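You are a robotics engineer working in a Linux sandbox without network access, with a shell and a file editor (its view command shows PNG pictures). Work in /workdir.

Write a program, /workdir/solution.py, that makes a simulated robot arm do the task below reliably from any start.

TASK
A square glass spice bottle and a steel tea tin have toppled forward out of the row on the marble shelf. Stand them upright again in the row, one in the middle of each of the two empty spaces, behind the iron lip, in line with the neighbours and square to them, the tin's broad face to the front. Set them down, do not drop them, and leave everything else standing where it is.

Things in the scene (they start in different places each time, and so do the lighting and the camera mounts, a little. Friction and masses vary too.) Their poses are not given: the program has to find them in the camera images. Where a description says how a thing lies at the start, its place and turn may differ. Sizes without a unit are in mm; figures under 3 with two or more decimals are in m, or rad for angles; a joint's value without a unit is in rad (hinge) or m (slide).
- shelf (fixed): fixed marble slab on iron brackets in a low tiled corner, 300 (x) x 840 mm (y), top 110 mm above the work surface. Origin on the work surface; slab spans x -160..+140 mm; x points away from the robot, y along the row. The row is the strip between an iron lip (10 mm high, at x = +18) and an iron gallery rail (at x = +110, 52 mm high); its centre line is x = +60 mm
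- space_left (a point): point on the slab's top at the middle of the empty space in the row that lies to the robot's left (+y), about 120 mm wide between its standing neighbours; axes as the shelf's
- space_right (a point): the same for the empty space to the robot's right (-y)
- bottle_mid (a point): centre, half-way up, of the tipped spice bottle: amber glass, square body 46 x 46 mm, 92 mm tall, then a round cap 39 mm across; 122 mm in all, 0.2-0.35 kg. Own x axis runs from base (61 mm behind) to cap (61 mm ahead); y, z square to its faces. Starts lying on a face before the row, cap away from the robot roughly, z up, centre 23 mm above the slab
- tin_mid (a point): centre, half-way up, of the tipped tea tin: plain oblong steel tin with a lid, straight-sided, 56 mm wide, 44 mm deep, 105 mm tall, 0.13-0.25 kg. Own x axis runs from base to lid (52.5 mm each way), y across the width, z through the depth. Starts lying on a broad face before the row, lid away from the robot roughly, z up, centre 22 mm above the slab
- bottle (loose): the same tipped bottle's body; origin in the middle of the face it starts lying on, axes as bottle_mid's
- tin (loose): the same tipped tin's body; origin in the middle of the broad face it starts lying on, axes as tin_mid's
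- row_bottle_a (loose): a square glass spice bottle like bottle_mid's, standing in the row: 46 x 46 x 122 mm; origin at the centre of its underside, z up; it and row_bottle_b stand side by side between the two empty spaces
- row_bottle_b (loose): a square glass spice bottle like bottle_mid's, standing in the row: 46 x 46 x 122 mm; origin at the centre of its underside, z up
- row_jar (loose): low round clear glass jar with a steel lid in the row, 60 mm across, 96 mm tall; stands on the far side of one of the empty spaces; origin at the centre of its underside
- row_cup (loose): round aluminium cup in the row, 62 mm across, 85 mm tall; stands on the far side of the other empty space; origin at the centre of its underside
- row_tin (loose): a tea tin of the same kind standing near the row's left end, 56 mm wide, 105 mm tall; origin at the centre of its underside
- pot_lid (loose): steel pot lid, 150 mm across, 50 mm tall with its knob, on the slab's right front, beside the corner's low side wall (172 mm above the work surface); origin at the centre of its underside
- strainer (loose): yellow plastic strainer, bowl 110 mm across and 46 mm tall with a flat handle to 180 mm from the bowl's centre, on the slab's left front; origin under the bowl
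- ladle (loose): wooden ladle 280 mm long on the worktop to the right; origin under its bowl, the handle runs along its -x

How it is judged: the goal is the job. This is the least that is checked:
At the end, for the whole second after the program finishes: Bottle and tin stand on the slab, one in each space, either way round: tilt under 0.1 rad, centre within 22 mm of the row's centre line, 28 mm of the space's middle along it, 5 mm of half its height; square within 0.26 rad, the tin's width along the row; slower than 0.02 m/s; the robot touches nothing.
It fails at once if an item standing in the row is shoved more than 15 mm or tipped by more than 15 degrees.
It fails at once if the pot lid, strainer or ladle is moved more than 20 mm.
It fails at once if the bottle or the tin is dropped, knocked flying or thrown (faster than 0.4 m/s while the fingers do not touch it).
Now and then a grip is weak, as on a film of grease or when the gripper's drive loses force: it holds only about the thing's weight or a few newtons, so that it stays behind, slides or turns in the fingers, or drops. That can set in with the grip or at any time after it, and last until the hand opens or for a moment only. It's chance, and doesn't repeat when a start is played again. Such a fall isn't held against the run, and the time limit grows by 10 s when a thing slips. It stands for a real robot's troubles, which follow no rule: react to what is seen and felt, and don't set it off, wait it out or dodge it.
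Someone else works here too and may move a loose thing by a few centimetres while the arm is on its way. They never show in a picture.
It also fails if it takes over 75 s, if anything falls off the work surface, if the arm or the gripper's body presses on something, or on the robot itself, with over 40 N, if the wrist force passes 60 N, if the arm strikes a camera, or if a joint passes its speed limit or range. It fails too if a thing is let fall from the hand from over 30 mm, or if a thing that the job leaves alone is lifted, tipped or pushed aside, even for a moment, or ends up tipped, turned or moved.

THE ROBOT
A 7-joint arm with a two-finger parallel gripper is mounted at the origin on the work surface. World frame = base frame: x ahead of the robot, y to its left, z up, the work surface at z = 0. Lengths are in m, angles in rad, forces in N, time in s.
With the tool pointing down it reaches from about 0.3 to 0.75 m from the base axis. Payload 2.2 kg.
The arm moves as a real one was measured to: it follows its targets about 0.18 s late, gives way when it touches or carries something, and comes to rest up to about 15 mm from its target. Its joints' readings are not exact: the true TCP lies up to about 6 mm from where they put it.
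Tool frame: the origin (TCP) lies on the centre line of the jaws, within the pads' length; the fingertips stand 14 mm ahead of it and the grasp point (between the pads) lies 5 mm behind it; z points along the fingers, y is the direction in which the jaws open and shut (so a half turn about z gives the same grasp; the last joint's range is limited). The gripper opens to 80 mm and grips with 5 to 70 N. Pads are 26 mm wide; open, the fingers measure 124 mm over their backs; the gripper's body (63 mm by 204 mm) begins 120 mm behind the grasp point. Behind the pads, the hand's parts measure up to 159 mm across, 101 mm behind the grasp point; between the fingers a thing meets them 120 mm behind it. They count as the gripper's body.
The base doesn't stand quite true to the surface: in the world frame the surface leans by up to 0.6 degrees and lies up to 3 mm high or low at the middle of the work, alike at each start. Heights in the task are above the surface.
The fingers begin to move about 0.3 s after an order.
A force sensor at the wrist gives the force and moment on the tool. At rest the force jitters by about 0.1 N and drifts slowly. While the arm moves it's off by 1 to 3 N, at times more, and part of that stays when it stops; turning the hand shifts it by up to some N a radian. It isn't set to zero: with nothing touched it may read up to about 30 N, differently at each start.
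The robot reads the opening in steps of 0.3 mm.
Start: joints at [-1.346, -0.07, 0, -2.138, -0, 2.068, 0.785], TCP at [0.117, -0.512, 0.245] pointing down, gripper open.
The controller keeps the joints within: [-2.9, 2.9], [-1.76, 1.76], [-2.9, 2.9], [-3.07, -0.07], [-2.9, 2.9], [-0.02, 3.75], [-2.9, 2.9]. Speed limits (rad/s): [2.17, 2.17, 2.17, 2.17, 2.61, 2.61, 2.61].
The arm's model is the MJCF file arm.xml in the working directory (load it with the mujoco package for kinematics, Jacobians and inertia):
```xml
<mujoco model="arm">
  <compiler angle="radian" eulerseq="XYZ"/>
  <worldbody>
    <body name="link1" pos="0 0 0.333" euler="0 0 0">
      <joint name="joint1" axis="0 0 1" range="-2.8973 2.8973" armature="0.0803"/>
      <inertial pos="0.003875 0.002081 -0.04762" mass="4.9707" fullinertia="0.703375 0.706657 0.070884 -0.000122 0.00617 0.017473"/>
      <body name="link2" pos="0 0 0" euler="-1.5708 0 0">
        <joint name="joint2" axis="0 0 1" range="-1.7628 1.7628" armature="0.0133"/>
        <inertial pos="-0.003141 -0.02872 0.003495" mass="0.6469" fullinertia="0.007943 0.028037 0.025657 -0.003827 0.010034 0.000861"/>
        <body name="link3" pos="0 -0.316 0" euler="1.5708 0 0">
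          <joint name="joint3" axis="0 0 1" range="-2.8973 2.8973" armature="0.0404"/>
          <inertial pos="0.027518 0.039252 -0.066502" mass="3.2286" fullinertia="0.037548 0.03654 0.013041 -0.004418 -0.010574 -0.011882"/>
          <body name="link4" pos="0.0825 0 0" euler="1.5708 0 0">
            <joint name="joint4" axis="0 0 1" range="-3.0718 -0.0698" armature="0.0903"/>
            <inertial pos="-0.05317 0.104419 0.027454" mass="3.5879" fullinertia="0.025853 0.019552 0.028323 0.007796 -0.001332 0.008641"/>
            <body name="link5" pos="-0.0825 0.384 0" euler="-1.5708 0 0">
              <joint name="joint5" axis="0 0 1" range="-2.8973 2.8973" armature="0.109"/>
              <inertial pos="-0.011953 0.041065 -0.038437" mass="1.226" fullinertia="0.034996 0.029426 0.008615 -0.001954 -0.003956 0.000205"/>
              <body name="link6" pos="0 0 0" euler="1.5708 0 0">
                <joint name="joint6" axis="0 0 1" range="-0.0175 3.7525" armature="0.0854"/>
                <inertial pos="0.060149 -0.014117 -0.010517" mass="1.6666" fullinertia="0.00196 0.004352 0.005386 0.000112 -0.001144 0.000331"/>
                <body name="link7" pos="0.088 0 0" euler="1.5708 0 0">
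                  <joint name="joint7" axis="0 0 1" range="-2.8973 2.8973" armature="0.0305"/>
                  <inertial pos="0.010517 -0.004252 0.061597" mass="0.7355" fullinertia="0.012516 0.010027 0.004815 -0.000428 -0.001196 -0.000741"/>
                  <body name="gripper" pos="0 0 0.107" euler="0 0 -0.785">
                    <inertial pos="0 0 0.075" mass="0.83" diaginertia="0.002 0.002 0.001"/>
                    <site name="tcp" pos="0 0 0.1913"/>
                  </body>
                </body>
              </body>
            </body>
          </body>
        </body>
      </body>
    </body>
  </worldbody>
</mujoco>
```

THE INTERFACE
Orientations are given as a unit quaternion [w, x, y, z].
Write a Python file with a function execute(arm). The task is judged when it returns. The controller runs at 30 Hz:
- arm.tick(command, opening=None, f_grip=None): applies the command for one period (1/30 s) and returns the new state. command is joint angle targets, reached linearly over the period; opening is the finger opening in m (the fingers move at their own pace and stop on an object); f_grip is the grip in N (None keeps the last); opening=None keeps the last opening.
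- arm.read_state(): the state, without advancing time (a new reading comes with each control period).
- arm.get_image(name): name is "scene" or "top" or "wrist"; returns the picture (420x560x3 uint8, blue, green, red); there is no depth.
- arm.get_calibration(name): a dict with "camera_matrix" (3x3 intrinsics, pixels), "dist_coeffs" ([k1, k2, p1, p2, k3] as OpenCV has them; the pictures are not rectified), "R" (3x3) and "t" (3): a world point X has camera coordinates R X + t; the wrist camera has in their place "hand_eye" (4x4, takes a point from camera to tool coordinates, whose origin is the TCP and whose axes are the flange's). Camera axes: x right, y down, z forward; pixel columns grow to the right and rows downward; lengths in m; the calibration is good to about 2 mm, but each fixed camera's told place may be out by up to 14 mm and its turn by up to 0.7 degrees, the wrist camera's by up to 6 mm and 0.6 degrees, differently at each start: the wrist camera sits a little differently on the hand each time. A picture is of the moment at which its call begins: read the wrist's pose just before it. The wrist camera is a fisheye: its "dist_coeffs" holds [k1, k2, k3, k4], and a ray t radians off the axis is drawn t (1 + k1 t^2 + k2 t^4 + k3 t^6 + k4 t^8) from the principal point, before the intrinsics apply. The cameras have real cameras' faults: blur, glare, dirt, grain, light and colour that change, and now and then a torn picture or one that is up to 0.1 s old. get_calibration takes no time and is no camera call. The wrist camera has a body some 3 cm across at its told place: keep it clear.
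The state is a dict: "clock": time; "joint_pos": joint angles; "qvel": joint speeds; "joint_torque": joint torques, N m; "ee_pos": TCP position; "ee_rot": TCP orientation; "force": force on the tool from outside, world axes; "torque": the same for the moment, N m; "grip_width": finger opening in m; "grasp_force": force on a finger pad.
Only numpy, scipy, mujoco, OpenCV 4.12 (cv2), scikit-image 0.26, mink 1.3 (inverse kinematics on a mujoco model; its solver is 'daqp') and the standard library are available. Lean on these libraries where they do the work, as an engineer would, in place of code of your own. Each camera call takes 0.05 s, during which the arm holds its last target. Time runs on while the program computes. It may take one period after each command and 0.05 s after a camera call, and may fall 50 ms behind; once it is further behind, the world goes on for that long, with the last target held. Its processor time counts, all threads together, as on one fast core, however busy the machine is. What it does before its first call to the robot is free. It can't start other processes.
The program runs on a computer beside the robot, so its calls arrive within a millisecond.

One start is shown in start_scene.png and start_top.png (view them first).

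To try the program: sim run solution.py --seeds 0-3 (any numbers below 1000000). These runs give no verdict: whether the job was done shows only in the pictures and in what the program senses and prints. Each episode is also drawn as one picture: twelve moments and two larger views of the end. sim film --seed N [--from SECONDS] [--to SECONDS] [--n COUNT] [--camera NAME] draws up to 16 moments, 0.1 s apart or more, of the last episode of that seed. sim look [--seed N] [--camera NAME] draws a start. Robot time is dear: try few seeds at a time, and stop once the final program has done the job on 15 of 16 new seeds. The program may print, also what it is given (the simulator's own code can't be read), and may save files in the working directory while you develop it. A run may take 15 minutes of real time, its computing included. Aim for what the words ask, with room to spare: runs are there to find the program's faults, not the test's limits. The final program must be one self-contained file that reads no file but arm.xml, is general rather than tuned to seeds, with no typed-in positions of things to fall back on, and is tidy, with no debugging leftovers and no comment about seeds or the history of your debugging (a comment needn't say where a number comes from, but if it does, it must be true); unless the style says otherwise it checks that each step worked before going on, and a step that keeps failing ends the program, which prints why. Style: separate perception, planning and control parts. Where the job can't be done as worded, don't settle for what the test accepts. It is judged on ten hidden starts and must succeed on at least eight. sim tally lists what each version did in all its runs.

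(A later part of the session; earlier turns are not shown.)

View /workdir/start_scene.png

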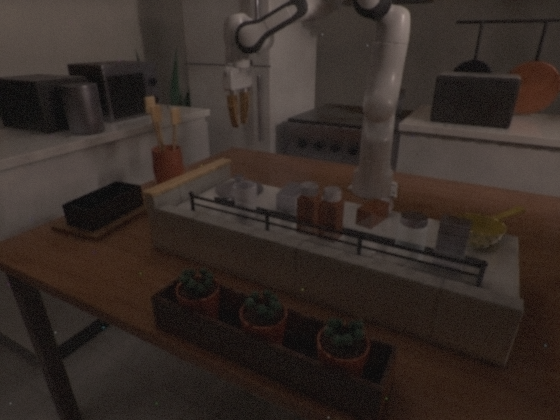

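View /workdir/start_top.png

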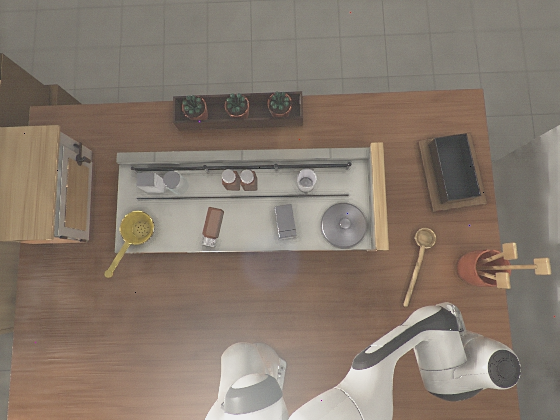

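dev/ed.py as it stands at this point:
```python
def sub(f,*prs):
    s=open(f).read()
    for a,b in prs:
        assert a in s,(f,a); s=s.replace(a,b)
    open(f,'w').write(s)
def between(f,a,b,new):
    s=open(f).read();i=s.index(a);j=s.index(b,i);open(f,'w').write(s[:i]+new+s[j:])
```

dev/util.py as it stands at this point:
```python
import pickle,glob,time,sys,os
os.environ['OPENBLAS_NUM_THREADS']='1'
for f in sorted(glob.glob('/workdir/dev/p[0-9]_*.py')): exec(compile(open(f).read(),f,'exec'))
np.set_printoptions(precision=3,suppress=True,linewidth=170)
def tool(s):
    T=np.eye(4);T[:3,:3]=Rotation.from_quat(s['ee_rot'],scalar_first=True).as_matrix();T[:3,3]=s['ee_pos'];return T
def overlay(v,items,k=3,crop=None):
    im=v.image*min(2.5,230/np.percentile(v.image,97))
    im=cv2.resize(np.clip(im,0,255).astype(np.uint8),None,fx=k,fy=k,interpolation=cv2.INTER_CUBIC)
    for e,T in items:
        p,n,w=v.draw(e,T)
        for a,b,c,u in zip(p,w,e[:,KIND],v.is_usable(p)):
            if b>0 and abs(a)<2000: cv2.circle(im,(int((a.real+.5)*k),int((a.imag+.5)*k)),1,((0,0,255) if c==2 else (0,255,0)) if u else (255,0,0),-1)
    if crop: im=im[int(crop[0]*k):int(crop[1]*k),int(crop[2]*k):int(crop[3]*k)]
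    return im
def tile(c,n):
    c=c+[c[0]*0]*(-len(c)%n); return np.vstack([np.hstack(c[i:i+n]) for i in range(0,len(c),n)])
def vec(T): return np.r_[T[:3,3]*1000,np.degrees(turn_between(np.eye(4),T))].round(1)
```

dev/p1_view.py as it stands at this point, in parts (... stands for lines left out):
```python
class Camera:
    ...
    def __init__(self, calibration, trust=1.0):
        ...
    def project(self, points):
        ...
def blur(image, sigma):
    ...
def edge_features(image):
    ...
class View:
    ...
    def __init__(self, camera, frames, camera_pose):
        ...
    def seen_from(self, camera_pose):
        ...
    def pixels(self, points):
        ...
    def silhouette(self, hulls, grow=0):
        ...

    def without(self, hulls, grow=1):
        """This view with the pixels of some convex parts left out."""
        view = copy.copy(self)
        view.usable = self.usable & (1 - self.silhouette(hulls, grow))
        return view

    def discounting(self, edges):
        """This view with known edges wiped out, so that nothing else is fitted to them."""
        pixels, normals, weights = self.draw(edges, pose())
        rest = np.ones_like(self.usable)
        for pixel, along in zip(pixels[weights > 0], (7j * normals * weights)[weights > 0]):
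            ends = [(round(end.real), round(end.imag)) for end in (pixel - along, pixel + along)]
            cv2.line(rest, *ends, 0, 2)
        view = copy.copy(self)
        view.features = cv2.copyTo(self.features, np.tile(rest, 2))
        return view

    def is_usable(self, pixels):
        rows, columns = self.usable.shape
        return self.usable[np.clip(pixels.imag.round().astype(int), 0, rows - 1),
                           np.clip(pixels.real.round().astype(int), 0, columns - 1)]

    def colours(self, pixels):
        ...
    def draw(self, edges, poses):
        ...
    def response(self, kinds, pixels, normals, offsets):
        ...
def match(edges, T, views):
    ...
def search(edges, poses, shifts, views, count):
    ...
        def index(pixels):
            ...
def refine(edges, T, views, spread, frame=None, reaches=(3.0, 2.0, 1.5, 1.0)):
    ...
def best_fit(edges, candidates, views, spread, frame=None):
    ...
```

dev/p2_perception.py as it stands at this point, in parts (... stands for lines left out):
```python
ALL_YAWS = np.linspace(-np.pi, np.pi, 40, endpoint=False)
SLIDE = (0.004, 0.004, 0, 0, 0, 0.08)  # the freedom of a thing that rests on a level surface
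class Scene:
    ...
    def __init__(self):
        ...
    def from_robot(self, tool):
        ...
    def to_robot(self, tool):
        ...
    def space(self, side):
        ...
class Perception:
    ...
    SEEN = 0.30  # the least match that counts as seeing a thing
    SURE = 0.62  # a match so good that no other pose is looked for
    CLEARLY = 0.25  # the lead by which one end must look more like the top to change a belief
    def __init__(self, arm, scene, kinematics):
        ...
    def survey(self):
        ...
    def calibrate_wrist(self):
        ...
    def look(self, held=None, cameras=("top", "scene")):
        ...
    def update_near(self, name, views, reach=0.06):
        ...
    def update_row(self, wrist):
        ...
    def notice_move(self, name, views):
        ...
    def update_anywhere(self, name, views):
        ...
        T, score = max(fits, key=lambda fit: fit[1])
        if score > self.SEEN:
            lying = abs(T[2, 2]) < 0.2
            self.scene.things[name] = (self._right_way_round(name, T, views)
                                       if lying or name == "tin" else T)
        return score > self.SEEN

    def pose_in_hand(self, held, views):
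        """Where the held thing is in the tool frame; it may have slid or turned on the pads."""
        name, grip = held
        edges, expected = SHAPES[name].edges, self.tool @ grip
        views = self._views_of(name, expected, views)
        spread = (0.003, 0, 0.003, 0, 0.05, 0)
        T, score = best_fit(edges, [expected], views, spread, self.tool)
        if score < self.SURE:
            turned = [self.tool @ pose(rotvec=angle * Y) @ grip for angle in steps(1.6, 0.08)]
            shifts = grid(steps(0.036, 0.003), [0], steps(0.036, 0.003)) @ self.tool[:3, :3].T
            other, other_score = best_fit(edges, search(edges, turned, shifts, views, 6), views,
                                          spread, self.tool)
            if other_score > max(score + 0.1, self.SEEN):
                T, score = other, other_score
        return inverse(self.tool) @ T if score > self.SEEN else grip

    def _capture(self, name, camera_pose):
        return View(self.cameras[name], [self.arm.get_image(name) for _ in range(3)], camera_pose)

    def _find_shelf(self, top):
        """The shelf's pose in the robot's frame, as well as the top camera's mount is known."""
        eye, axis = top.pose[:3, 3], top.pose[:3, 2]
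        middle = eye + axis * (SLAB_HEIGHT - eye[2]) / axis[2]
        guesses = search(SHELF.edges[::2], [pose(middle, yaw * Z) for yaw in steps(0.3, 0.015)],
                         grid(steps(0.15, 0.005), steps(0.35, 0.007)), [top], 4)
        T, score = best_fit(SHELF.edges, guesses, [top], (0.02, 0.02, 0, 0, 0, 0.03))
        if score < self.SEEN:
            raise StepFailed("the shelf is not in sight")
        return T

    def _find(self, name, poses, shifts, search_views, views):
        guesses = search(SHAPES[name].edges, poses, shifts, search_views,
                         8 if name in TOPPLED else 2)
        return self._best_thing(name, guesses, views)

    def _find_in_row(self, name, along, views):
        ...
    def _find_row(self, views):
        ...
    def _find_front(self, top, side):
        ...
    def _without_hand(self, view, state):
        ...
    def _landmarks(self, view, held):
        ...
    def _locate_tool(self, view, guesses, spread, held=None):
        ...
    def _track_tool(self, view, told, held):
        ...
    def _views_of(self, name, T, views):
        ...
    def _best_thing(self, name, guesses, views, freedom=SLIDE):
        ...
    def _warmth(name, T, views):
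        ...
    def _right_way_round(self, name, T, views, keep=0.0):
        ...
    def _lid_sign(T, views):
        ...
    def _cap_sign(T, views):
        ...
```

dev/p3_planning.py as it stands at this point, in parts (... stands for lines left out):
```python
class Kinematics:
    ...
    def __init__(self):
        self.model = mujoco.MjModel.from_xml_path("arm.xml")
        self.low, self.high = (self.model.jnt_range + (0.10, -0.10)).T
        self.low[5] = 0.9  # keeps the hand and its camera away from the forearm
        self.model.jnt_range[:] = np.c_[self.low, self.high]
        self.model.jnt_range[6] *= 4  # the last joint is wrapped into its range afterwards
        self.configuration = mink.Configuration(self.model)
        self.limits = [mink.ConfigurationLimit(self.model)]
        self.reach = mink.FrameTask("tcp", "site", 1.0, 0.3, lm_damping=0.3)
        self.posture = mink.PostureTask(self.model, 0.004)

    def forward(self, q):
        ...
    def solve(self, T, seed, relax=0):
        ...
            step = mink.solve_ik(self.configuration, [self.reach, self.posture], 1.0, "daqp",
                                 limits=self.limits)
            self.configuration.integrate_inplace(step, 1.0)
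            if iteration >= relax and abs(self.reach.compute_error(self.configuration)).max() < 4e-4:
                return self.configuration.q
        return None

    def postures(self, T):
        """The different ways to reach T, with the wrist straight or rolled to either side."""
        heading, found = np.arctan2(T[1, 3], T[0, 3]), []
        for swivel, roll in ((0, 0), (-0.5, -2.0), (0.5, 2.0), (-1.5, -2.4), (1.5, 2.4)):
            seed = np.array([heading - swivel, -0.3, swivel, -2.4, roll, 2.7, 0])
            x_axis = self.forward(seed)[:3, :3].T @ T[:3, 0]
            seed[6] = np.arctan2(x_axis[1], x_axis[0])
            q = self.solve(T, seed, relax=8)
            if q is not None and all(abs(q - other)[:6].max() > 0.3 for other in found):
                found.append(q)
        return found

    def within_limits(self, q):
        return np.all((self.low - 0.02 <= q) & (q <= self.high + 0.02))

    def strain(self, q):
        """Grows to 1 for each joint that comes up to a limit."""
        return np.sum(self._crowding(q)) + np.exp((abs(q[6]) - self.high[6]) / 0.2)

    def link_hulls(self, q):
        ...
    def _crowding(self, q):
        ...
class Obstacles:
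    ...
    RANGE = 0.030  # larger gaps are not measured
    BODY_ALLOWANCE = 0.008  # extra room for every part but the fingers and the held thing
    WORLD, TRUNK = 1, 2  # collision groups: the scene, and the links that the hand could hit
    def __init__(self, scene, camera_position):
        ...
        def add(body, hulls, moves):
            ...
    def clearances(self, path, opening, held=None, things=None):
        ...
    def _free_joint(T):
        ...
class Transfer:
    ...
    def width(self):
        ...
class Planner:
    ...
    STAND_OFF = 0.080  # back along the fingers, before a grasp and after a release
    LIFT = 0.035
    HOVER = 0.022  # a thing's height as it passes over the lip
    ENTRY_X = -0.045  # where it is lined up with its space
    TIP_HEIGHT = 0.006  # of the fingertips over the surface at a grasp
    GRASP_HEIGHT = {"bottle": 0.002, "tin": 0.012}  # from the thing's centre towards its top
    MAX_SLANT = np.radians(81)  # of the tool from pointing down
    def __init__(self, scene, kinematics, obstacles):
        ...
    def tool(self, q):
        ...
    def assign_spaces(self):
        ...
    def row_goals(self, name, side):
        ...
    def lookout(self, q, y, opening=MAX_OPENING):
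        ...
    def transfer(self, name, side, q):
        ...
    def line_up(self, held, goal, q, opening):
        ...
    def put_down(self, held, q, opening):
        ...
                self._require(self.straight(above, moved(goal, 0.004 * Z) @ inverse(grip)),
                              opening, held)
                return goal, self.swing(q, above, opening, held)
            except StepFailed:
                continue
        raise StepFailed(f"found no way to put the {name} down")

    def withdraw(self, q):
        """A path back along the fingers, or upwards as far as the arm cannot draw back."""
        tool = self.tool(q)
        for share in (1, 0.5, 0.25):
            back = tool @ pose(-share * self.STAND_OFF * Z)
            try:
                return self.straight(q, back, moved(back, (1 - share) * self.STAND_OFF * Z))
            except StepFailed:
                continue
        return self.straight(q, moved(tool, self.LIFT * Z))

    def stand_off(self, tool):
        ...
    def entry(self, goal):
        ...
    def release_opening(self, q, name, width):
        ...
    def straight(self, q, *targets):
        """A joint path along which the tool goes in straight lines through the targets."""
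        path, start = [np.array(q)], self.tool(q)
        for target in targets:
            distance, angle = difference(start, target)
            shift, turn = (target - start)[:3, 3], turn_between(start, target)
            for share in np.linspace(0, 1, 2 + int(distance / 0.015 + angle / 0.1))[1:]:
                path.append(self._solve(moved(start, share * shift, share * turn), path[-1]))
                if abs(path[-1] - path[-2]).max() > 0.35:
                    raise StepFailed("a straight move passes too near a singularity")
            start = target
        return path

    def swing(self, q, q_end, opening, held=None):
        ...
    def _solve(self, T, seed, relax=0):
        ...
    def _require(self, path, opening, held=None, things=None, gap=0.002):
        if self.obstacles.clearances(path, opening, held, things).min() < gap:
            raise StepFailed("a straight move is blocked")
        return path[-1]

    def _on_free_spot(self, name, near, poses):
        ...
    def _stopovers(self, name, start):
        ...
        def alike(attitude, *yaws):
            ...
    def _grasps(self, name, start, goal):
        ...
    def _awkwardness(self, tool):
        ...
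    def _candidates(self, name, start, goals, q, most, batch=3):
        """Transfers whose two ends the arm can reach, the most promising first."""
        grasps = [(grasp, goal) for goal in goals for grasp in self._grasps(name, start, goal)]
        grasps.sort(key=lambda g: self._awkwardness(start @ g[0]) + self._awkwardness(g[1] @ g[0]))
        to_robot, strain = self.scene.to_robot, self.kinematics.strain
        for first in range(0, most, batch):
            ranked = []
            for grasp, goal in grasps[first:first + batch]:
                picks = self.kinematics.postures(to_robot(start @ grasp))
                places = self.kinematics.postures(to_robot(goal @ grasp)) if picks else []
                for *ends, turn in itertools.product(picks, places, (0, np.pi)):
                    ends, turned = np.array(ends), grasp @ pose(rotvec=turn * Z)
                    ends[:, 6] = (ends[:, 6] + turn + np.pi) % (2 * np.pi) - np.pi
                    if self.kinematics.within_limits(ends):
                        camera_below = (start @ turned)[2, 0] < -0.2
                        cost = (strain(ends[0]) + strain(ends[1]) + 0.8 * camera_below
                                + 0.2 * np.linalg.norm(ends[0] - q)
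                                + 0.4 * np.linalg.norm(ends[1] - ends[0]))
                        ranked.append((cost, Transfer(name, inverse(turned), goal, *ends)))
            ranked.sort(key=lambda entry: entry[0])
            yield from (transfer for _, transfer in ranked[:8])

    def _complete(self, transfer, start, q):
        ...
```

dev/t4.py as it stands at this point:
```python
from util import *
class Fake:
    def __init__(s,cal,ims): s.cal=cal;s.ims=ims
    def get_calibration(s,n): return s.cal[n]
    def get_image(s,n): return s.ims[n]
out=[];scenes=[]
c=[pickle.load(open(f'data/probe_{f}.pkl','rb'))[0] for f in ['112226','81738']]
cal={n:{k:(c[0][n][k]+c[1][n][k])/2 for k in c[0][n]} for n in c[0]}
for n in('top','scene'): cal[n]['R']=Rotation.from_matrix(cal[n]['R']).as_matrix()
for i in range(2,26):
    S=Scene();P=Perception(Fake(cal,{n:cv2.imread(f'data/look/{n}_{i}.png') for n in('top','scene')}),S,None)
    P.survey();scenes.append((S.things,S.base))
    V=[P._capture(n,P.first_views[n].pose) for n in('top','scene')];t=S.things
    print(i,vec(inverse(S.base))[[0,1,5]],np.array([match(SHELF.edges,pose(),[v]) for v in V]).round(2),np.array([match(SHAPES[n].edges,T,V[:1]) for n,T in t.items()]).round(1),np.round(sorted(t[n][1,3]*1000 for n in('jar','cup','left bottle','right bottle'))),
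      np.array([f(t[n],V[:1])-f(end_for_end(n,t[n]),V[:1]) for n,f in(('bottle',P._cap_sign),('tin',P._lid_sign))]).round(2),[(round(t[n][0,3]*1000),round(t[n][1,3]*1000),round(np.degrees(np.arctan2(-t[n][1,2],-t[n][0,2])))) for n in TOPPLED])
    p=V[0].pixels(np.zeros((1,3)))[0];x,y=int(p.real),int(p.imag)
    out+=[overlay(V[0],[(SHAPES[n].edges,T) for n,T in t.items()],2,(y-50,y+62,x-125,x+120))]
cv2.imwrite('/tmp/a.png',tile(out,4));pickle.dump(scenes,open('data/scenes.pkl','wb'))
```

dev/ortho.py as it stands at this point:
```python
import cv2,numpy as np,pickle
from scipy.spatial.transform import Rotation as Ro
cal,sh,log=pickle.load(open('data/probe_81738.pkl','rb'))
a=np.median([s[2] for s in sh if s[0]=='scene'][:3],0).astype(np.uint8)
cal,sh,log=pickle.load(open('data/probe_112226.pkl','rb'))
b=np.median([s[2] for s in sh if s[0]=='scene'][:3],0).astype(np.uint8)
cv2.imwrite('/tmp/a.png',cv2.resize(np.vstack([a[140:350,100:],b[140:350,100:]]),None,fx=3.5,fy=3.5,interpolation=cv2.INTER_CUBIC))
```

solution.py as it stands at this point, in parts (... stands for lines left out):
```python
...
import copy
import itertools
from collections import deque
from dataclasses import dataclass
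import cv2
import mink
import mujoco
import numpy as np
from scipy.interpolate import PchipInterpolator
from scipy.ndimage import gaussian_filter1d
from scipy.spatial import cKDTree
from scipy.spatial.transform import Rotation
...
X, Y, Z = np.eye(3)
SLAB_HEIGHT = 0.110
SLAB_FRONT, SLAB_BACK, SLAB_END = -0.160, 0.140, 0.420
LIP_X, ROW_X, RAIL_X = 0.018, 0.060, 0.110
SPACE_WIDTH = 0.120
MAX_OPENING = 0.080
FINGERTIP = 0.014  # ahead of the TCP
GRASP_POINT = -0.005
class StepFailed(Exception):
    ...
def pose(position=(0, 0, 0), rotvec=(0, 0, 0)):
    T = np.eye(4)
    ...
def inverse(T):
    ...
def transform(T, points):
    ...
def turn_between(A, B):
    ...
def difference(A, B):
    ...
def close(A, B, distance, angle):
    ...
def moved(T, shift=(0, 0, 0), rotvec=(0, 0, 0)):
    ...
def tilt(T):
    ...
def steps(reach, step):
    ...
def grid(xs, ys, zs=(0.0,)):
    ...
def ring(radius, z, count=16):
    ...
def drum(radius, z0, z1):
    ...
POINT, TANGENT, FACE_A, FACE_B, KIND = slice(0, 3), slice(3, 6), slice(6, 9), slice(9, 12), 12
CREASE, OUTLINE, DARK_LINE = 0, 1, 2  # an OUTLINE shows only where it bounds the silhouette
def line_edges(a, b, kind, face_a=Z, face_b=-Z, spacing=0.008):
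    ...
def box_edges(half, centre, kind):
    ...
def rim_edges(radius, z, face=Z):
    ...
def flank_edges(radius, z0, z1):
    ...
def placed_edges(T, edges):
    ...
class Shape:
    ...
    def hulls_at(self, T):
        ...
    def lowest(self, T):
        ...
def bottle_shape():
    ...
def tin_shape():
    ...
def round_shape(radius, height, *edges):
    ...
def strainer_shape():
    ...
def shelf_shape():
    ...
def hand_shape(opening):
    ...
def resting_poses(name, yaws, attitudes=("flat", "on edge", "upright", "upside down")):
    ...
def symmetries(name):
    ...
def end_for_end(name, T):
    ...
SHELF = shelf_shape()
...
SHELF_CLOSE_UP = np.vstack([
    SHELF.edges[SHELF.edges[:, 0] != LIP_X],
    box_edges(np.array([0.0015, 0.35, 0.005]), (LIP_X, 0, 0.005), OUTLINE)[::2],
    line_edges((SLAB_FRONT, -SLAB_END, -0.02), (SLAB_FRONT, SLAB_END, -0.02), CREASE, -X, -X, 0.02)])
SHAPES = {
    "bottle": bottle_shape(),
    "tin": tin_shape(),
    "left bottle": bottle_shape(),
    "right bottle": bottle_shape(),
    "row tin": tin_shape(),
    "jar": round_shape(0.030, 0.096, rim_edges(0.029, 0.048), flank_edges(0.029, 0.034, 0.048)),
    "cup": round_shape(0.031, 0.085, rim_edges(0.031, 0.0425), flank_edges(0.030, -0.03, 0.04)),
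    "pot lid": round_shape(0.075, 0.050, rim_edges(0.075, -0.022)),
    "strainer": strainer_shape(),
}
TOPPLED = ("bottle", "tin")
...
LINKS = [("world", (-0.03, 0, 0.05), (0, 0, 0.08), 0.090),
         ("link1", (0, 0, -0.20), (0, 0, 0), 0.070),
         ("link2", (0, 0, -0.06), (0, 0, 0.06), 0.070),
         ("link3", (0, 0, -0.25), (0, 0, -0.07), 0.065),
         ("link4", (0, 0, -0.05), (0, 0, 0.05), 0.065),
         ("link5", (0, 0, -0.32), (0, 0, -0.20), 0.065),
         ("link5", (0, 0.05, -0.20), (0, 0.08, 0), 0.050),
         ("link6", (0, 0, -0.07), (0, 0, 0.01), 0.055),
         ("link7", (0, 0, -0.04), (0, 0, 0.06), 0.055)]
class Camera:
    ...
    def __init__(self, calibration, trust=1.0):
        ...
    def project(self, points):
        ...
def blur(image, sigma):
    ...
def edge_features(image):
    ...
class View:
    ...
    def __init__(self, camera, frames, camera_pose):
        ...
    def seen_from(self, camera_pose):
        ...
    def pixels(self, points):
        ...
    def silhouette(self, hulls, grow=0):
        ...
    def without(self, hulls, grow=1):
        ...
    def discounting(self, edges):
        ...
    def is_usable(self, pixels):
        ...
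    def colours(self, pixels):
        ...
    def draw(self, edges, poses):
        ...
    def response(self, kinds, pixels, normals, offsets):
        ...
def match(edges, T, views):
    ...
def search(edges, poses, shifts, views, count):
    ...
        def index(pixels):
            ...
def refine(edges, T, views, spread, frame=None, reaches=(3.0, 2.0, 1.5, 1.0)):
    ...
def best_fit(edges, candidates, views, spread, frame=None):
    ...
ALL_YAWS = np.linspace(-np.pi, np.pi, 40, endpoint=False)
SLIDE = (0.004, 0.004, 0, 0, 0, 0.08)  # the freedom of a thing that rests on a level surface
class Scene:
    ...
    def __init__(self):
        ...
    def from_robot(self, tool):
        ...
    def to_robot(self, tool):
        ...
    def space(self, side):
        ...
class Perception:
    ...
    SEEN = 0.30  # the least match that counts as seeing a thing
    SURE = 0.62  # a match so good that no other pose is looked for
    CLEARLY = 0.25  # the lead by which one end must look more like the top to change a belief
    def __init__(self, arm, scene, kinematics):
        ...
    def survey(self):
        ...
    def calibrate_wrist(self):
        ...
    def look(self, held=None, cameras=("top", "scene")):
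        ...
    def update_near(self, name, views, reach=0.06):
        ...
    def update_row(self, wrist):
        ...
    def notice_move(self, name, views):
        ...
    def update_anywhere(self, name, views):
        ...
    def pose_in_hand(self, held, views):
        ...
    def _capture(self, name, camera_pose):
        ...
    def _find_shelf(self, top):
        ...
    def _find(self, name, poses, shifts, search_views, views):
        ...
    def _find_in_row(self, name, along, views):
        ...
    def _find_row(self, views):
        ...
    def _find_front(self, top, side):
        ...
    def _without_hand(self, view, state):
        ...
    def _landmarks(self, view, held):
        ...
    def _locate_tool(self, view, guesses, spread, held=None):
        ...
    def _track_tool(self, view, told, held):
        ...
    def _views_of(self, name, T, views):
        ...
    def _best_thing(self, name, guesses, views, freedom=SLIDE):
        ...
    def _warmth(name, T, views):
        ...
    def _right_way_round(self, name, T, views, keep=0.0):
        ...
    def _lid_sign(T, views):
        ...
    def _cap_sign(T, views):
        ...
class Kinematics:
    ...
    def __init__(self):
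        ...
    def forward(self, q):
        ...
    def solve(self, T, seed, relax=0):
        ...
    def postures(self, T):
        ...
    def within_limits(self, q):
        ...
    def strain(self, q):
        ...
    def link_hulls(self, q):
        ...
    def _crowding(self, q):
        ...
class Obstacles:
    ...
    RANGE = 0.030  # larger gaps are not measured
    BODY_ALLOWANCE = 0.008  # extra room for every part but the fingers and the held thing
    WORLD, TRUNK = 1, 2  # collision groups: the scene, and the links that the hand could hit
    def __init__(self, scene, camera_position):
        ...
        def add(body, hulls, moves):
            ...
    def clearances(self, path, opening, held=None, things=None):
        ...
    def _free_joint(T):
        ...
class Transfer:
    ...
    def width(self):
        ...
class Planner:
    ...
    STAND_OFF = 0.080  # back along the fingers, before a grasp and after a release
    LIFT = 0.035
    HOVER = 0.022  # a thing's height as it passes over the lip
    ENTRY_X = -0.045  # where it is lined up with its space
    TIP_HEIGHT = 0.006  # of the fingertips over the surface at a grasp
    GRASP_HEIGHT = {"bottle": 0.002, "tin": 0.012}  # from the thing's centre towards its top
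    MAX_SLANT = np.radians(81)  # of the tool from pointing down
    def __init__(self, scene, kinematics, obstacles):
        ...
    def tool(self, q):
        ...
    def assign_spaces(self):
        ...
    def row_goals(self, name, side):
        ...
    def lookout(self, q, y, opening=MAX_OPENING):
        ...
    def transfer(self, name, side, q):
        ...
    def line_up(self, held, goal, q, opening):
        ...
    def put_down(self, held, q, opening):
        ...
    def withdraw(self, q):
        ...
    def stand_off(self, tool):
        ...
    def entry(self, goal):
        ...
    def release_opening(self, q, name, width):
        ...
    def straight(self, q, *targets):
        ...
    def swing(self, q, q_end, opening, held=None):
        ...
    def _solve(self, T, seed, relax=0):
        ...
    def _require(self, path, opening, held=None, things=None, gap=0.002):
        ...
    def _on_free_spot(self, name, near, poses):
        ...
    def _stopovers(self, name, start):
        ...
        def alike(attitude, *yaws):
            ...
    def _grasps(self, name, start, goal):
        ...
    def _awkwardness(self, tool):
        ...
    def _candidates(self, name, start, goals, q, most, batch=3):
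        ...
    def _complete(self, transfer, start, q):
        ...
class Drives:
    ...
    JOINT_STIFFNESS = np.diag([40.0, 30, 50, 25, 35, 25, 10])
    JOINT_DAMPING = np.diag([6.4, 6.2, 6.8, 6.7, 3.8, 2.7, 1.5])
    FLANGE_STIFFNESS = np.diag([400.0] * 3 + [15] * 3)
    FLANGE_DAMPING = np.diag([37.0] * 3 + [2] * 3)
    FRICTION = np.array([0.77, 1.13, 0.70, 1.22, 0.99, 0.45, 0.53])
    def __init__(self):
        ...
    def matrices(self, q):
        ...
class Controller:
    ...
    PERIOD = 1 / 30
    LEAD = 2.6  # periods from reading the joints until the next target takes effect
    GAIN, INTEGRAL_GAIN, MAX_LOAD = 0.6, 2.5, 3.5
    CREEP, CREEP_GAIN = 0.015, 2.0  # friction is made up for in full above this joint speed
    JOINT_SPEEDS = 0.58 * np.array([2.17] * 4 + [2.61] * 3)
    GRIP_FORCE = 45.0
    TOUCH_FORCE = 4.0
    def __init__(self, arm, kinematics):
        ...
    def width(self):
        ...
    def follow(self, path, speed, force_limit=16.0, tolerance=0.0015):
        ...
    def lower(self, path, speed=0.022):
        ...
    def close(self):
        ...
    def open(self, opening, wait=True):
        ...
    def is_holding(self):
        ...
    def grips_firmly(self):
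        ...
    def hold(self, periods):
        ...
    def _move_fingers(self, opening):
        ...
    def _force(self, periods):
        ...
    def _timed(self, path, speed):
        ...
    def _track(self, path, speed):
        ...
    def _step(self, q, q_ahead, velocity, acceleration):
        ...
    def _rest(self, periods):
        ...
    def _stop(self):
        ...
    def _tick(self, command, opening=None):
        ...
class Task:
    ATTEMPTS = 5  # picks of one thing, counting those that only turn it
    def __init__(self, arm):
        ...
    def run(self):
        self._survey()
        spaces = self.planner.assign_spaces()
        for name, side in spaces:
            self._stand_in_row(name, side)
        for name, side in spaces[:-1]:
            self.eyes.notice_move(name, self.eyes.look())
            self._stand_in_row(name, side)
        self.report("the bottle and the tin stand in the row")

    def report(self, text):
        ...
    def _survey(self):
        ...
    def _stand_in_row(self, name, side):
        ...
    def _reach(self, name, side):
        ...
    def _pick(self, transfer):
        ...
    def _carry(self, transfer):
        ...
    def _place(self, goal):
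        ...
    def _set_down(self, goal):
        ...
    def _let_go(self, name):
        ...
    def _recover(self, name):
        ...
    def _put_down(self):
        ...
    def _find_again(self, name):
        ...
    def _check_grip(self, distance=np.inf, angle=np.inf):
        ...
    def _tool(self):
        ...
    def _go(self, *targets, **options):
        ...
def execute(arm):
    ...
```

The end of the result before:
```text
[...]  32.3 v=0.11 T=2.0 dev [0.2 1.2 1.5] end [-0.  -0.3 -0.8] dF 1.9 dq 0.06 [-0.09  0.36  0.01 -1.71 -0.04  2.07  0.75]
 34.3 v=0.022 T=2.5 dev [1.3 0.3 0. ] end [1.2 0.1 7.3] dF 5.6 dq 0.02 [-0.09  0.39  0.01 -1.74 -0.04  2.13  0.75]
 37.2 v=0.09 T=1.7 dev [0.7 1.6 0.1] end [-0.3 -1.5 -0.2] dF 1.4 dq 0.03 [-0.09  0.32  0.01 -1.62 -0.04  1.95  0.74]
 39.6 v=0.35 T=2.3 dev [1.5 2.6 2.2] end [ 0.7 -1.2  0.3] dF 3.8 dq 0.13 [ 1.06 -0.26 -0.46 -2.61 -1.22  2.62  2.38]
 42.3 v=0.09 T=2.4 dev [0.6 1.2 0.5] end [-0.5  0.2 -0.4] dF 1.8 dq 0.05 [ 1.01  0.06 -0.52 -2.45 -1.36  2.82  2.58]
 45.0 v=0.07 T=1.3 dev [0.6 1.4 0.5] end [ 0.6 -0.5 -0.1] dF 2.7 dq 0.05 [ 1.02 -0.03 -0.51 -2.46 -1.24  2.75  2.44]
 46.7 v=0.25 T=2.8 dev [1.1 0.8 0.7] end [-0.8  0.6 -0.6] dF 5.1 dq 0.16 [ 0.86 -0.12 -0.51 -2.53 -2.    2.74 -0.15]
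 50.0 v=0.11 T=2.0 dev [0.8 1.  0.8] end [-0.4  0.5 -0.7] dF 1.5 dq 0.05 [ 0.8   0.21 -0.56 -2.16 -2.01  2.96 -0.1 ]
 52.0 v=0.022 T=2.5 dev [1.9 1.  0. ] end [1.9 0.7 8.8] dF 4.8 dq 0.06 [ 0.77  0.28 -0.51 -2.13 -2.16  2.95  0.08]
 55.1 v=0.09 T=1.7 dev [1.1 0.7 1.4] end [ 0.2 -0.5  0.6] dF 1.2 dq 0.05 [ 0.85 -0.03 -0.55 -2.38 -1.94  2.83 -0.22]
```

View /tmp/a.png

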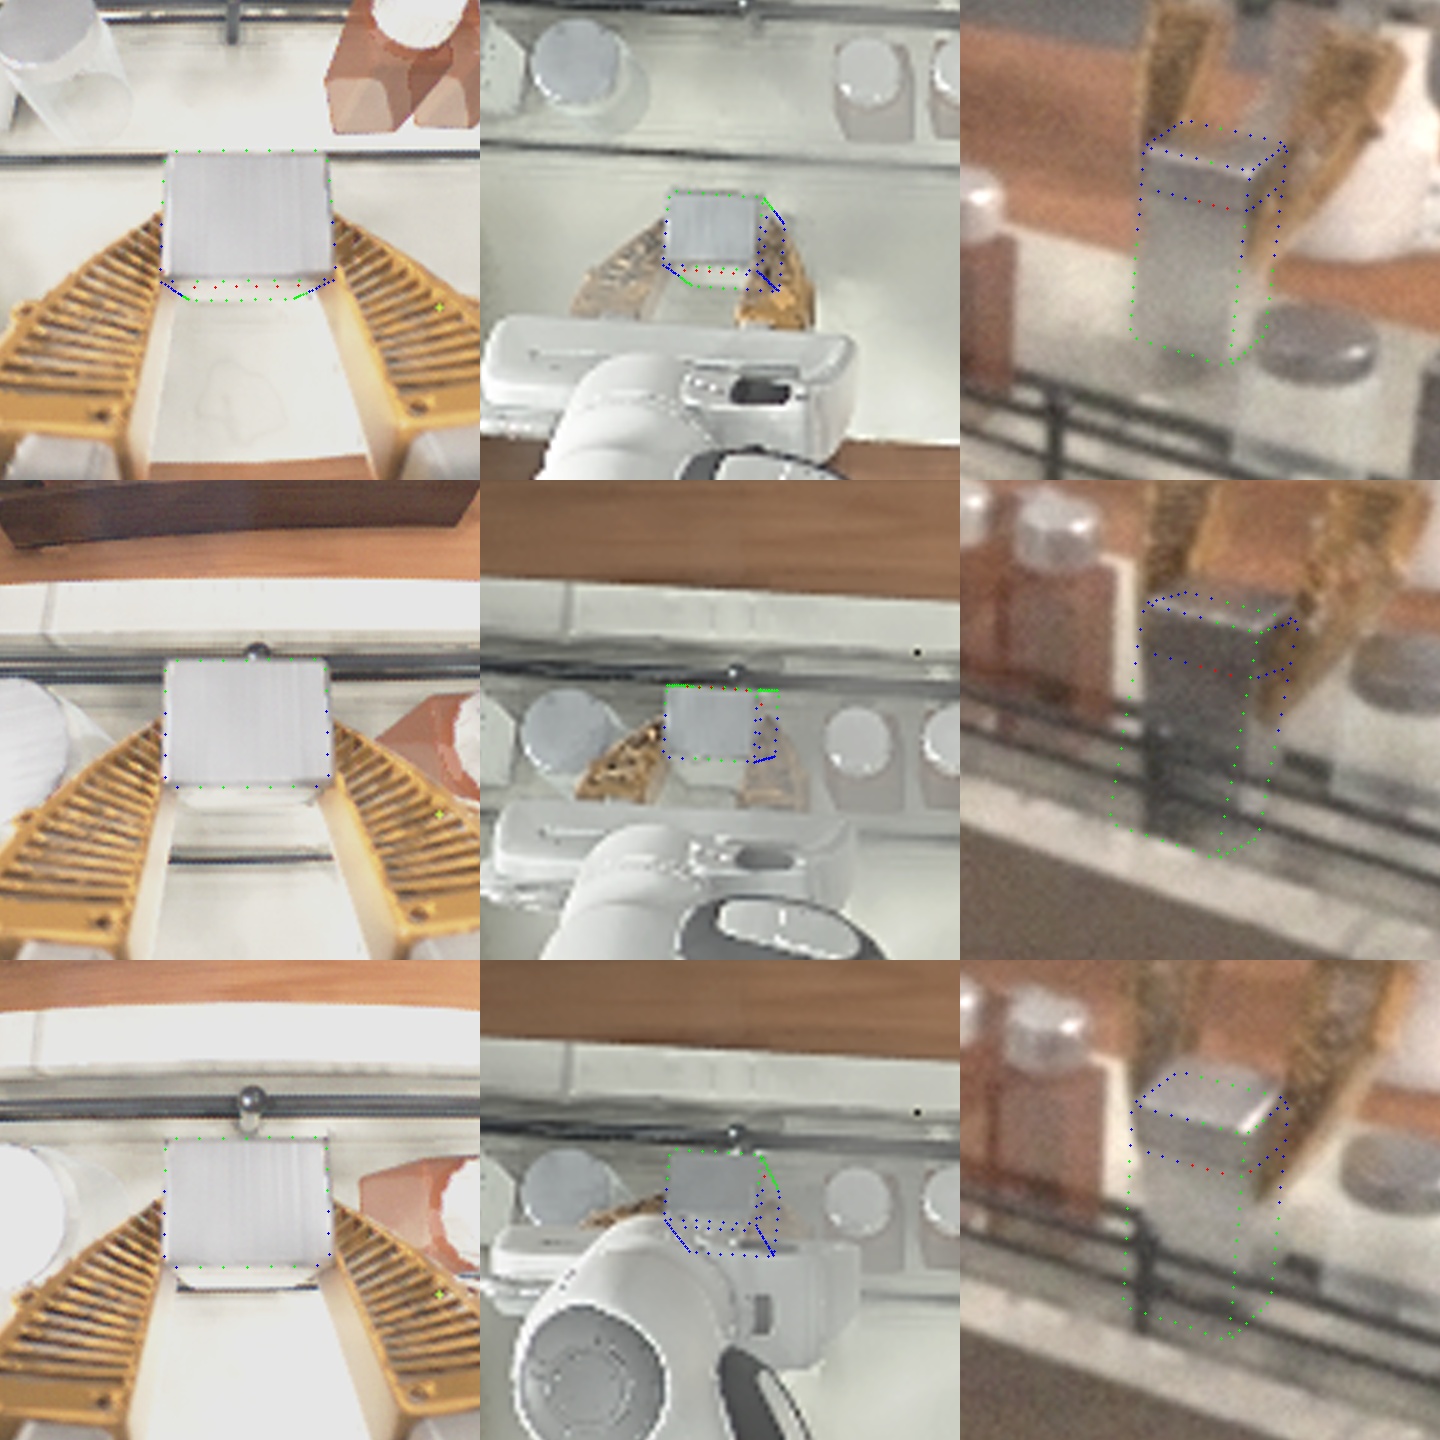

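```bash
cd /workdir; python3 - <<'E'
import sys;sys.path.insert(0,'dev')
from ed import *
between('dev/p1_view.py','    def discounting','    def is_usable','''    def discounting(self, edges):
        """This view with known edges left out, so that nothing else is fitted to them."""
        pixels, normals, weights = self.draw(edges, pose())
        view = copy.copy(self)
        view.usable = self.usable.copy()
        for pixel, along in zip(pixels[weights > 0], (7j * normals * weights)[weights > 0]):
            ends = [(round(end.real), round(end.imag)) for end in (pixel - along, pixel + along)]
            cv2.line(view.usable, *ends, 0, 2)
        return view

''')
between('dev/p2_perception.py','    def pose_in_hand','    def _capture','''    def pose_in_hand(self, held, views):
        """Where the held thing is in the tool frame; it may have slid or turned on the pads.

        Either would move the edges that run from finger to finger in the wrist camera's picture.
        """
        name, grip = held
        shape, expected = SHAPES[name], self.tool @ grip
        across = shape.edges[abs(shape.edges[:, TANGENT] @ grip[1, :3]) > 0.7]
        views = views[:1] + [view.discounting(SHELF.edges)
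                             for view in self._views_of(name, expected, views[1:])]

        def fit(guess):
            T, score = best_fit(shape.edges, [guess], views, (0.003, 0, 0.003, 0, 0.04, 0), self.tool)
            sunk = np.interp(shape.lowest(T) - min(shape.lowest(expected), 0),
                             (-0.012, -0.004), (0.3, 0))
            return T, (score + match(across, T, views[:1])) / 2 - sunk

        T, score = fit(expected)
        if score < self.SURE:
            turned = [self.tool @ pose(rotvec=angle * Y) @ grip for angle in steps(1.6, 0.08)]
            shifts = grid(steps(0.036, 0.003), [0], steps(0.036, 0.003)) @ self.tool[:3, :3].T
            other, other_score = max(map(fit, search(shape.edges, turned, shifts, views, 8)),
                                     key=lambda result: result[1])
            if other_score > max(1.2 * score + 0.05, self.SEEN):
                T, score = other, other_score
        if score < self.SEEN or close(T, expected, 0.006, 0.1):
            return grip
        return inverse(self.tool) @ T

''')
between('dev/p3_planning.py','        self.reach = mink','    def postures','''        self.reach = mink.FrameTask("tcp", "site", 1.0, 1.0, lm_damping=0.3)
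        self.posture = mink.PostureTask(self.model, 0.004)

    def forward(self, q):
        self.configuration.update(np.array(q))
        return self.configuration.get_transform_frame_to_world("tcp", "site").as_matrix()

    def solve(self, T, seed, relax=0):
        """Joints near `seed` that put the tool at T, or None.

        During the first `relax` iterations the spare freedom moves the joints off their limits.
        Without those, the tool may turn a little rather than force the joints to jump.
        """
        self.configuration.update(np.clip(seed, *self.model.jnt_range.T))
        self.reach.set_target(mink.SE3.from_matrix(T))
        self.reach.set_orientation_cost(0.3 if relax else 0.06)
        for iteration in range(relax + 5):
            q = self.configuration.q
            below, above = self._crowding(q)
            self.posture.set_target(q + 0.6 * (below - above) * (iteration < relax))
            step = mink.solve_ik(self.configuration, [self.reach, self.posture], 1.0, "daqp",
                                 limits=self.limits)
            self.configuration.integrate_inplace(step, 1.0)
            if iteration >= relax:
                error = self.reach.compute_error(self.configuration)
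                distance, angle = np.linalg.norm(error.reshape(2, 3), axis=1)
                if distance < 0.0003 and angle < 0.003:
                    return self.configuration.q
        return self.configuration.q if distance < 0.001 and angle < 0.04 else None

''')
sub('dev/p3_planning.py',('''        """Grows to 1 for each joint that comes up to a limit."""
        return np.sum(self._crowding(q)) + np.exp((abs(q[6]) - self.high[6]) / 0.2)''','''        """Grows as the joints near their limits or the arm nears a singularity."""
        self.configuration.update(q)
        jacobian = np.diag([1, 1, 1, 0.3, 0.3, 0.3]) @ self.configuration.get_frame_jacobian(
            "tcp", "site")
        agility = np.linalg.svd(jacobian, compute_uv=False)[-1]
        return (np.sum(self._crowding(q)) + np.exp((abs(q[6]) - self.high[6]) / 0.2)
                + (0.03 / agility) ** 2)'''),
("    def within_limits(self, q):\n        return np.all((self.low - 0.02 <= q) & (q <= self.high + 0.02))","    def within_limits(self, q, margin=-0.02):\n        return np.all((self.low + margin <= q) & (q <= self.high - margin))"),
("within_limits(ends):","within_limits(ends, 0.02):"),("0.8 * camera_below","1.5 * camera_below"),
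('''                if abs(path[-1] - path[-2]).max() > 0.35:
''','''                if abs(path[-1] - path[-2]).max() > 0.6:
'''),
('''            raise StepFailed("a straight move is blocked")
''','''            raise StepFailed("a straight move is blocked")
        if abs(np.diff(path, axis=0)).max(initial=0) > 0.25:
            raise StepFailed("a straight move leaves no room for corrections")
'''),
('''    def withdraw(''','''    def to_slab(self, held, q):
        """A path straight down, to a little below where the held thing would touch the slab."""
        height = max(SHAPES[held[0]].lowest(self.tool(q) @ held[1]), 0)
        return self.straight(q, moved(self.tool(q), -(height + 0.010) * Z))

    def withdraw('''))
E
cat > dev/t8.py <<'E'
# task logic against an ideal arm with noisy ground-truth perception
from util import *
from multiprocessing import Pool
import io,contextlib
scenes=pickle.load(open('data/scenes.pkl','rb'));cal=pickle.load(open('data/probe_81738.pkl','rb'))[0];mode=sys.argv[1]
def one(i):
    rng=np.random.default_rng(i)
    class A:
        t=0;q=np.array([-1.346,-.07,0,-2.138,0,2.068,.785]);w=.08
        def get_calibration(s,n): return cal[n]
        def read_state(s): return dict(clock=s.t+time.process_time()-t0,joint_pos=s.q,force=np.zeros(3),grip_width=s.w,grasp_force=45)
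    t0=time.process_time();a=A();T=Task(a);S=T.scene;C=T.control;E=T.eyes;P=T.planner
    th,b=scenes[i%len(scenes)];S.things=dict(th);S.base=inverse(pose((rng.uniform(.505,.64),rng.uniform(-.12,.12),.108),rng.uniform(-.09,.09)*Z));S.skew=np.array([.026,.005,-.01])
    if mode=='any':
        n=TOPPLED[i%2];o=S.things[n];r=resting_poses(n,[rng.uniform(-3.14,3.14)]);k=rng.integers(len(r));S.things[n]=moved(r[k],o[:3,3]*(1,1,0))
    def follow(p,speed=.022,**k): a.t+=len(C._timed(p,speed))/30+.15;C.q=a.q=p[-1];C.state=a.read_state();return True
    C.follow=C.lower=follow;C.hold=lambda n:0
    tr=P.transfer
    def transfer(*x): a.tr=tr(*x);a.n=getattr(a,'n',0)+1;return a.tr
    P.transfer=transfer
    def mf(o): a.w=o or a.tr.width;a.t+=.7;C.state=a.read_state()
    C._move_fingers=mf;C._tick=lambda c,o:mf(o)
    B=S.base
    def look(*x,**k): a.t+=.5;S.base=moved(B,rng.normal(0,.002,3));S.skew=np.array([.026,.005,-.01])+rng.normal(0,.005,3);E.tool=P.tool(C.q);return [0]
    E.look=look;E.survey=E.calibrate_wrist=E.update_row=E.notice_move=lambda *x:0;E.pose_in_hand=lambda h,v:h[1];E.update_anywhere=lambda *x:True
    if mode=='slip':
        when=rng.integers(3);a.k=-1
        def pih(h,v):
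            a.k+=1
            if a.k!=when: return h[1]
            g=pose(rotvec=rng.uniform(-.6,.6)*Y)@h[1];W=moved(E.tool@g,-rng.uniform(0,.015)*Z);W=moved(W,max(-SHAPES[h[0]].lowest(W),0)*Z);return inverse(E.tool)@W
        E.pose_in_hand=pih
    def near(n,*x,**k): S.things[n]=moved(S.things[n],rng.normal(0,.001,3)*(1,1,0),rng.normal(0,.02)*Z);return True
    E.update_near=near
    f=io.StringIO()
    with contextlib.redirect_stdout(f):
        try: T.run()
        except StepFailed as e: print('STOPPED',e)
    return i,getattr(a,'n',0),vec(inverse(B))[:2],(n,k) if mode=='any' else '',f.getvalue().replace('\n',' |').replace('the bottle and the tin stand in the row','ok')
with Pool(4) as p: R=p.map(one,range(int(sys.argv[2])))
for r in R:
    if 'STOP' in r[-1] or (mode=='plain' and r[1]!=2) or r[-1].count('|')>(2 if mode=='slip' else 1): print(*r)
print(np.bincount([r[1] for r in R]),sum('STOP' in r[-1] for r in R))
E
python3 dev/t4.py | cut -c1-200 | awk '{print $1,$(NF-5),$(NF-4),$(NF-3),$(NF-2),$(NF-1),$NF}' | paste - - -; python3 dev/t8.py plain 120; python3 dev/t8.py slip 48;  python3 dev/t8.py any 48
```

```text
11 3 [522.4  -0.2]   25.0 s: bottle: a pose is out of the arm's reach | 46.3 s: ok |
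21 3 [610.5  25.4]   16.1 s: bottle: a pose is out of the arm's reach | 60.0 s: ok |
25 3 [ 526.7 -119.9]   11.0 s: tin: found no clear path | 58.0 s: ok |
26 3 [571.4 -63.7]   63.0 s: ok |
41 1 [633.8  64.3]   29.1 s: bottle: found no way to move the bottle | 36.2 s: bottle: found no way to move the bottle | 43.9 s: bottle: found no way to move the bottle | 50.7 s: bottle: found no way to move the bottle |STOPPED a pose is out of the arm's reach |
48 1 [557.3  23. ]   26.6 s: bottle: found no way to move the bottle | 33.6 s: bottle: found no way to move the bottle | 40.5 s: bottle: found no way to move the bottle | 46.8 s: bottle: found no way to move the bottle | 53.6 s: bottle: found no way to move the bottle |STOPPED a pose is out of the arm's reach |
53 3 [506.5  52.5]   58.0 s: ok |
54 3 [535.    4.5]   57.5 s: ok |
66 4 [629.7  46.3]   75.5 s: ok |
69 3 [583.4   6.4]   16.1 s: bottle: a pose is out of the arm's reach | 60.8 s: ok |
73 3 [571.5 -47.2]    6.4 s: tin: a pose is out of the arm's reach | 47.3 s: ok |
74 3 [625.7   5. ]   28.3 s: tin: found no way to move the tin | 36.1 s: tin: found no way to move the tin | 78.6 s: ok |
107 3 [592.6  -5.4]   34.3 s: bottle: a pose is out of the arm's reach | 59.3 s: ok |
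111 3 [525.7 -79.4]   11.1 s: bottle: found no clear path | 56.4 s: ok |
117 4 [623.1 -82.1]   11.6 s: bottle: a pose is out of the arm's reach | 26.8 s: bottle: a pose is out of the arm's reach | 27.4 s: bottle: found no way to put the bottle down | 76.7 s: ok |
[  0   2 105  11   2] 2
2 3 [540.3 -48.4]   13.7 s: bottle: it has moved in the fingers | 13.7 s: bottle: a straight move is blocked | 58.0 s: ok |
4 3 [632.3   2.7]   19.7 s: bottle: it does not rest level on the slab yet | 19.7 s: bottle: a straight move passes too near a singularity | 20.2 s: bottle: found no way to put the bottle down | 64.6 s: ok |
6 3 [577.7 -37.6]   13.9 s: tin: it has moved in the fingers | 13.9 s: tin: a pose is out of the arm's reach | 14.4 s: tin: found no way to put the tin down | 61.4 s: ok |
10 3 [634.1 -70.2]   15.3 s: bottle: it has moved in the fingers | 15.3 s: bottle: a straight move is blocked | 61.6 s: ok |
13 5 [621.7  85.3]   19.2 s: tin: it does not rest level on the slab yet | 19.2 s: tin: a pose is out of the arm's reach | 19.7 s: tin: found no way to put the tin down | 48.4 s: bottle: a pose is out of the arm's reach | 53.6 s: bottle: a pose is out of the arm's reach | 75.0 s: ok |
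14 3 [617.2 -33.4]   14.4 s: bottle: it has moved in the fingers | 14.4 s: bottle: a straight move is blocked | 60.4 s: ok |
15 3 [598.5  75.8]   12.2 s: bottle: it slid in the fingers as it was lifted | 12.7 s: bottle: found no way to put the bottle down | 57.0 s: ok |
17 3 [619.1 -81.4]   18.5 s: tin: it does not rest level on the slab yet | 18.5 s: tin: a pose is out of the arm's reach | 63.3 s: ok |
18 3 [558.9  52.2]   15.3 s: bottle: it has moved in the fingers | 15.3 s: bottle: a pose is out of the arm's reach | 15.8 s: bottle: found no way to put the bottle down | 59.8 s: ok |
27 3 [599.2 -44.7]   16.0 s: tin: it has moved in the fingers | 16.0 s: tin: a pose is out of the arm's reach | 16.5 s: tin: found no way to put the tin down | 61.7 s: ok |
29 3 [511.8   1.5]   13.9 s: bottle: it has moved in the fingers | 14.0 s: bottle: a pose is out of the arm's reach | 58.5 s: ok |
30 3 [536.8 -17. ]   13.8 s: tin: it has moved in the fingers | 13.8 s: tin: a straight move is blocked | 14.3 s: tin: found no way to put the tin down | 59.4 s: ok |
31 3 [ 626.9 -103.8]   11.4 s: tin: it slid in the fingers as it was lifted | 12.0 s: tin: found no way to put the tin down | 58.0 s: ok |
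35 1 [550.6 -10. ]   11.1 s: tin: it slid in the fingers as it was lifted | 22.4 s: tin: found no way to move the tin | 27.9 s: tin: found no way to move the tin | 33.7 s: tin: found no way to move the tin |STOPPED a pose is out of the arm's reach |
36 1 [529.4 -24.4]   18.6 s: bottle: it does not rest level on the slab yet | 18.7 s: bottle: a pose is out of the arm's reach | 19.2 s: bottle: found no way to put the bottle down | 29.0 s: bottle: found no way to move the bottle | 34.0 s: bottle: found no way to move the bottle | 39.2 s: bottle: found no way to move the bottle | 44.4 s: bottle: found no way to move the bottle |STOPPED the bottle is not in its place after 5 attempts |
37 4 [600.1  38.8]   19.2 s: tin: it does not rest level on the slab yet | 19.2 s: tin: a pose is out of the arm's reach | 19.8 s: tin: found no way to put the tin down | 53.1 s: bottle: a pose is out of the arm's reach | 79.4 s: ok |
38 3 [570.6 -60.1]   14.4 s: bottle: it has moved in the fingers | 14.4 s: bottle: a pose is out of the arm's reach | 59.0 s: ok |
[ 0  2 16 27  2  1] 2
18 3 [558.9  52.2] ('bottle', np.int64(2))   3.9 s: bottle: found no way to move the bottle | 63.6 s: ok |
21 3 [610.5  25.4] ('tin', np.int64(1))  16.2 s: bottle: a pose is out of the arm's reach | 58.3 s: ok |
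23 4 [598.7  33.9] ('tin', np.int64(0))  42.2 s: bottle: found no way to move the bottle | 49.2 s: bottle: found no way to move the bottle | 89.8 s: ok |
29 1 [511.8   1.5] ('tin', np.int64(2))  22.0 s: tin: found no way to move the tin | 25.1 s: tin: found no way to move the tin | 28.7 s: tin: found no way to move the tin | 31.6 s: tin: found no way to move the tin |STOPPED a pose is out of the arm's reach |
45 1 [582.4   6.8] ('tin', np.int64(2))  22.1 s: tin: found no way to move the tin | 24.7 s: tin: found no way to move the tin | 27.4 s: tin: found no way to move the tin | 30.1 s: tin: found no way to move the tin | 32.7 s: tin: found no way to move the tin |STOPPED the tin is not in its place after 5 attempts |
46 1 [ 627.3 -101.5] ('bottle', np.int64(0))  26.6 s: bottle: found no way to move the bottle | 32.2 s: bottle: found no way to move the bottle | 37.5 s: bottle: found no way to move the bottle |STOPPED a pose is out of the arm's reach |
[ 0  3 35  9  1] 3
Traceback (most recent call last):
  File "/workdir/dev/t4.py", line 12, in <module>
    P.survey();scenes.append((S.things,S.base))
    ~~~~~~~~^^
  File "/workdir/dev/p2_perception.py", line 62, in survey
    self.first_wrist_view = self._capture("wrist", self.cameras["wrist"].mount)
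                            ~~~~~~~~~~~~~^^^^^^^^^^^^^^^^^^^^^^^^^^^^^^^^^^^^^^
  File "/workdir/dev/p2_perception.py", line 202, in _capture
    return View(self.cameras[name], [self.arm.get_image(name) for _ in range(3)], camera_pose)
                                     ~~~~~~~~~~~~~~~~~~^^^^^^
  File "/workdir/dev/t4.py", line 5, in get_image
    def get_image(s,n): return s.ims[n]
                               ~~~~~^^^
KeyError: 'wrist'
```

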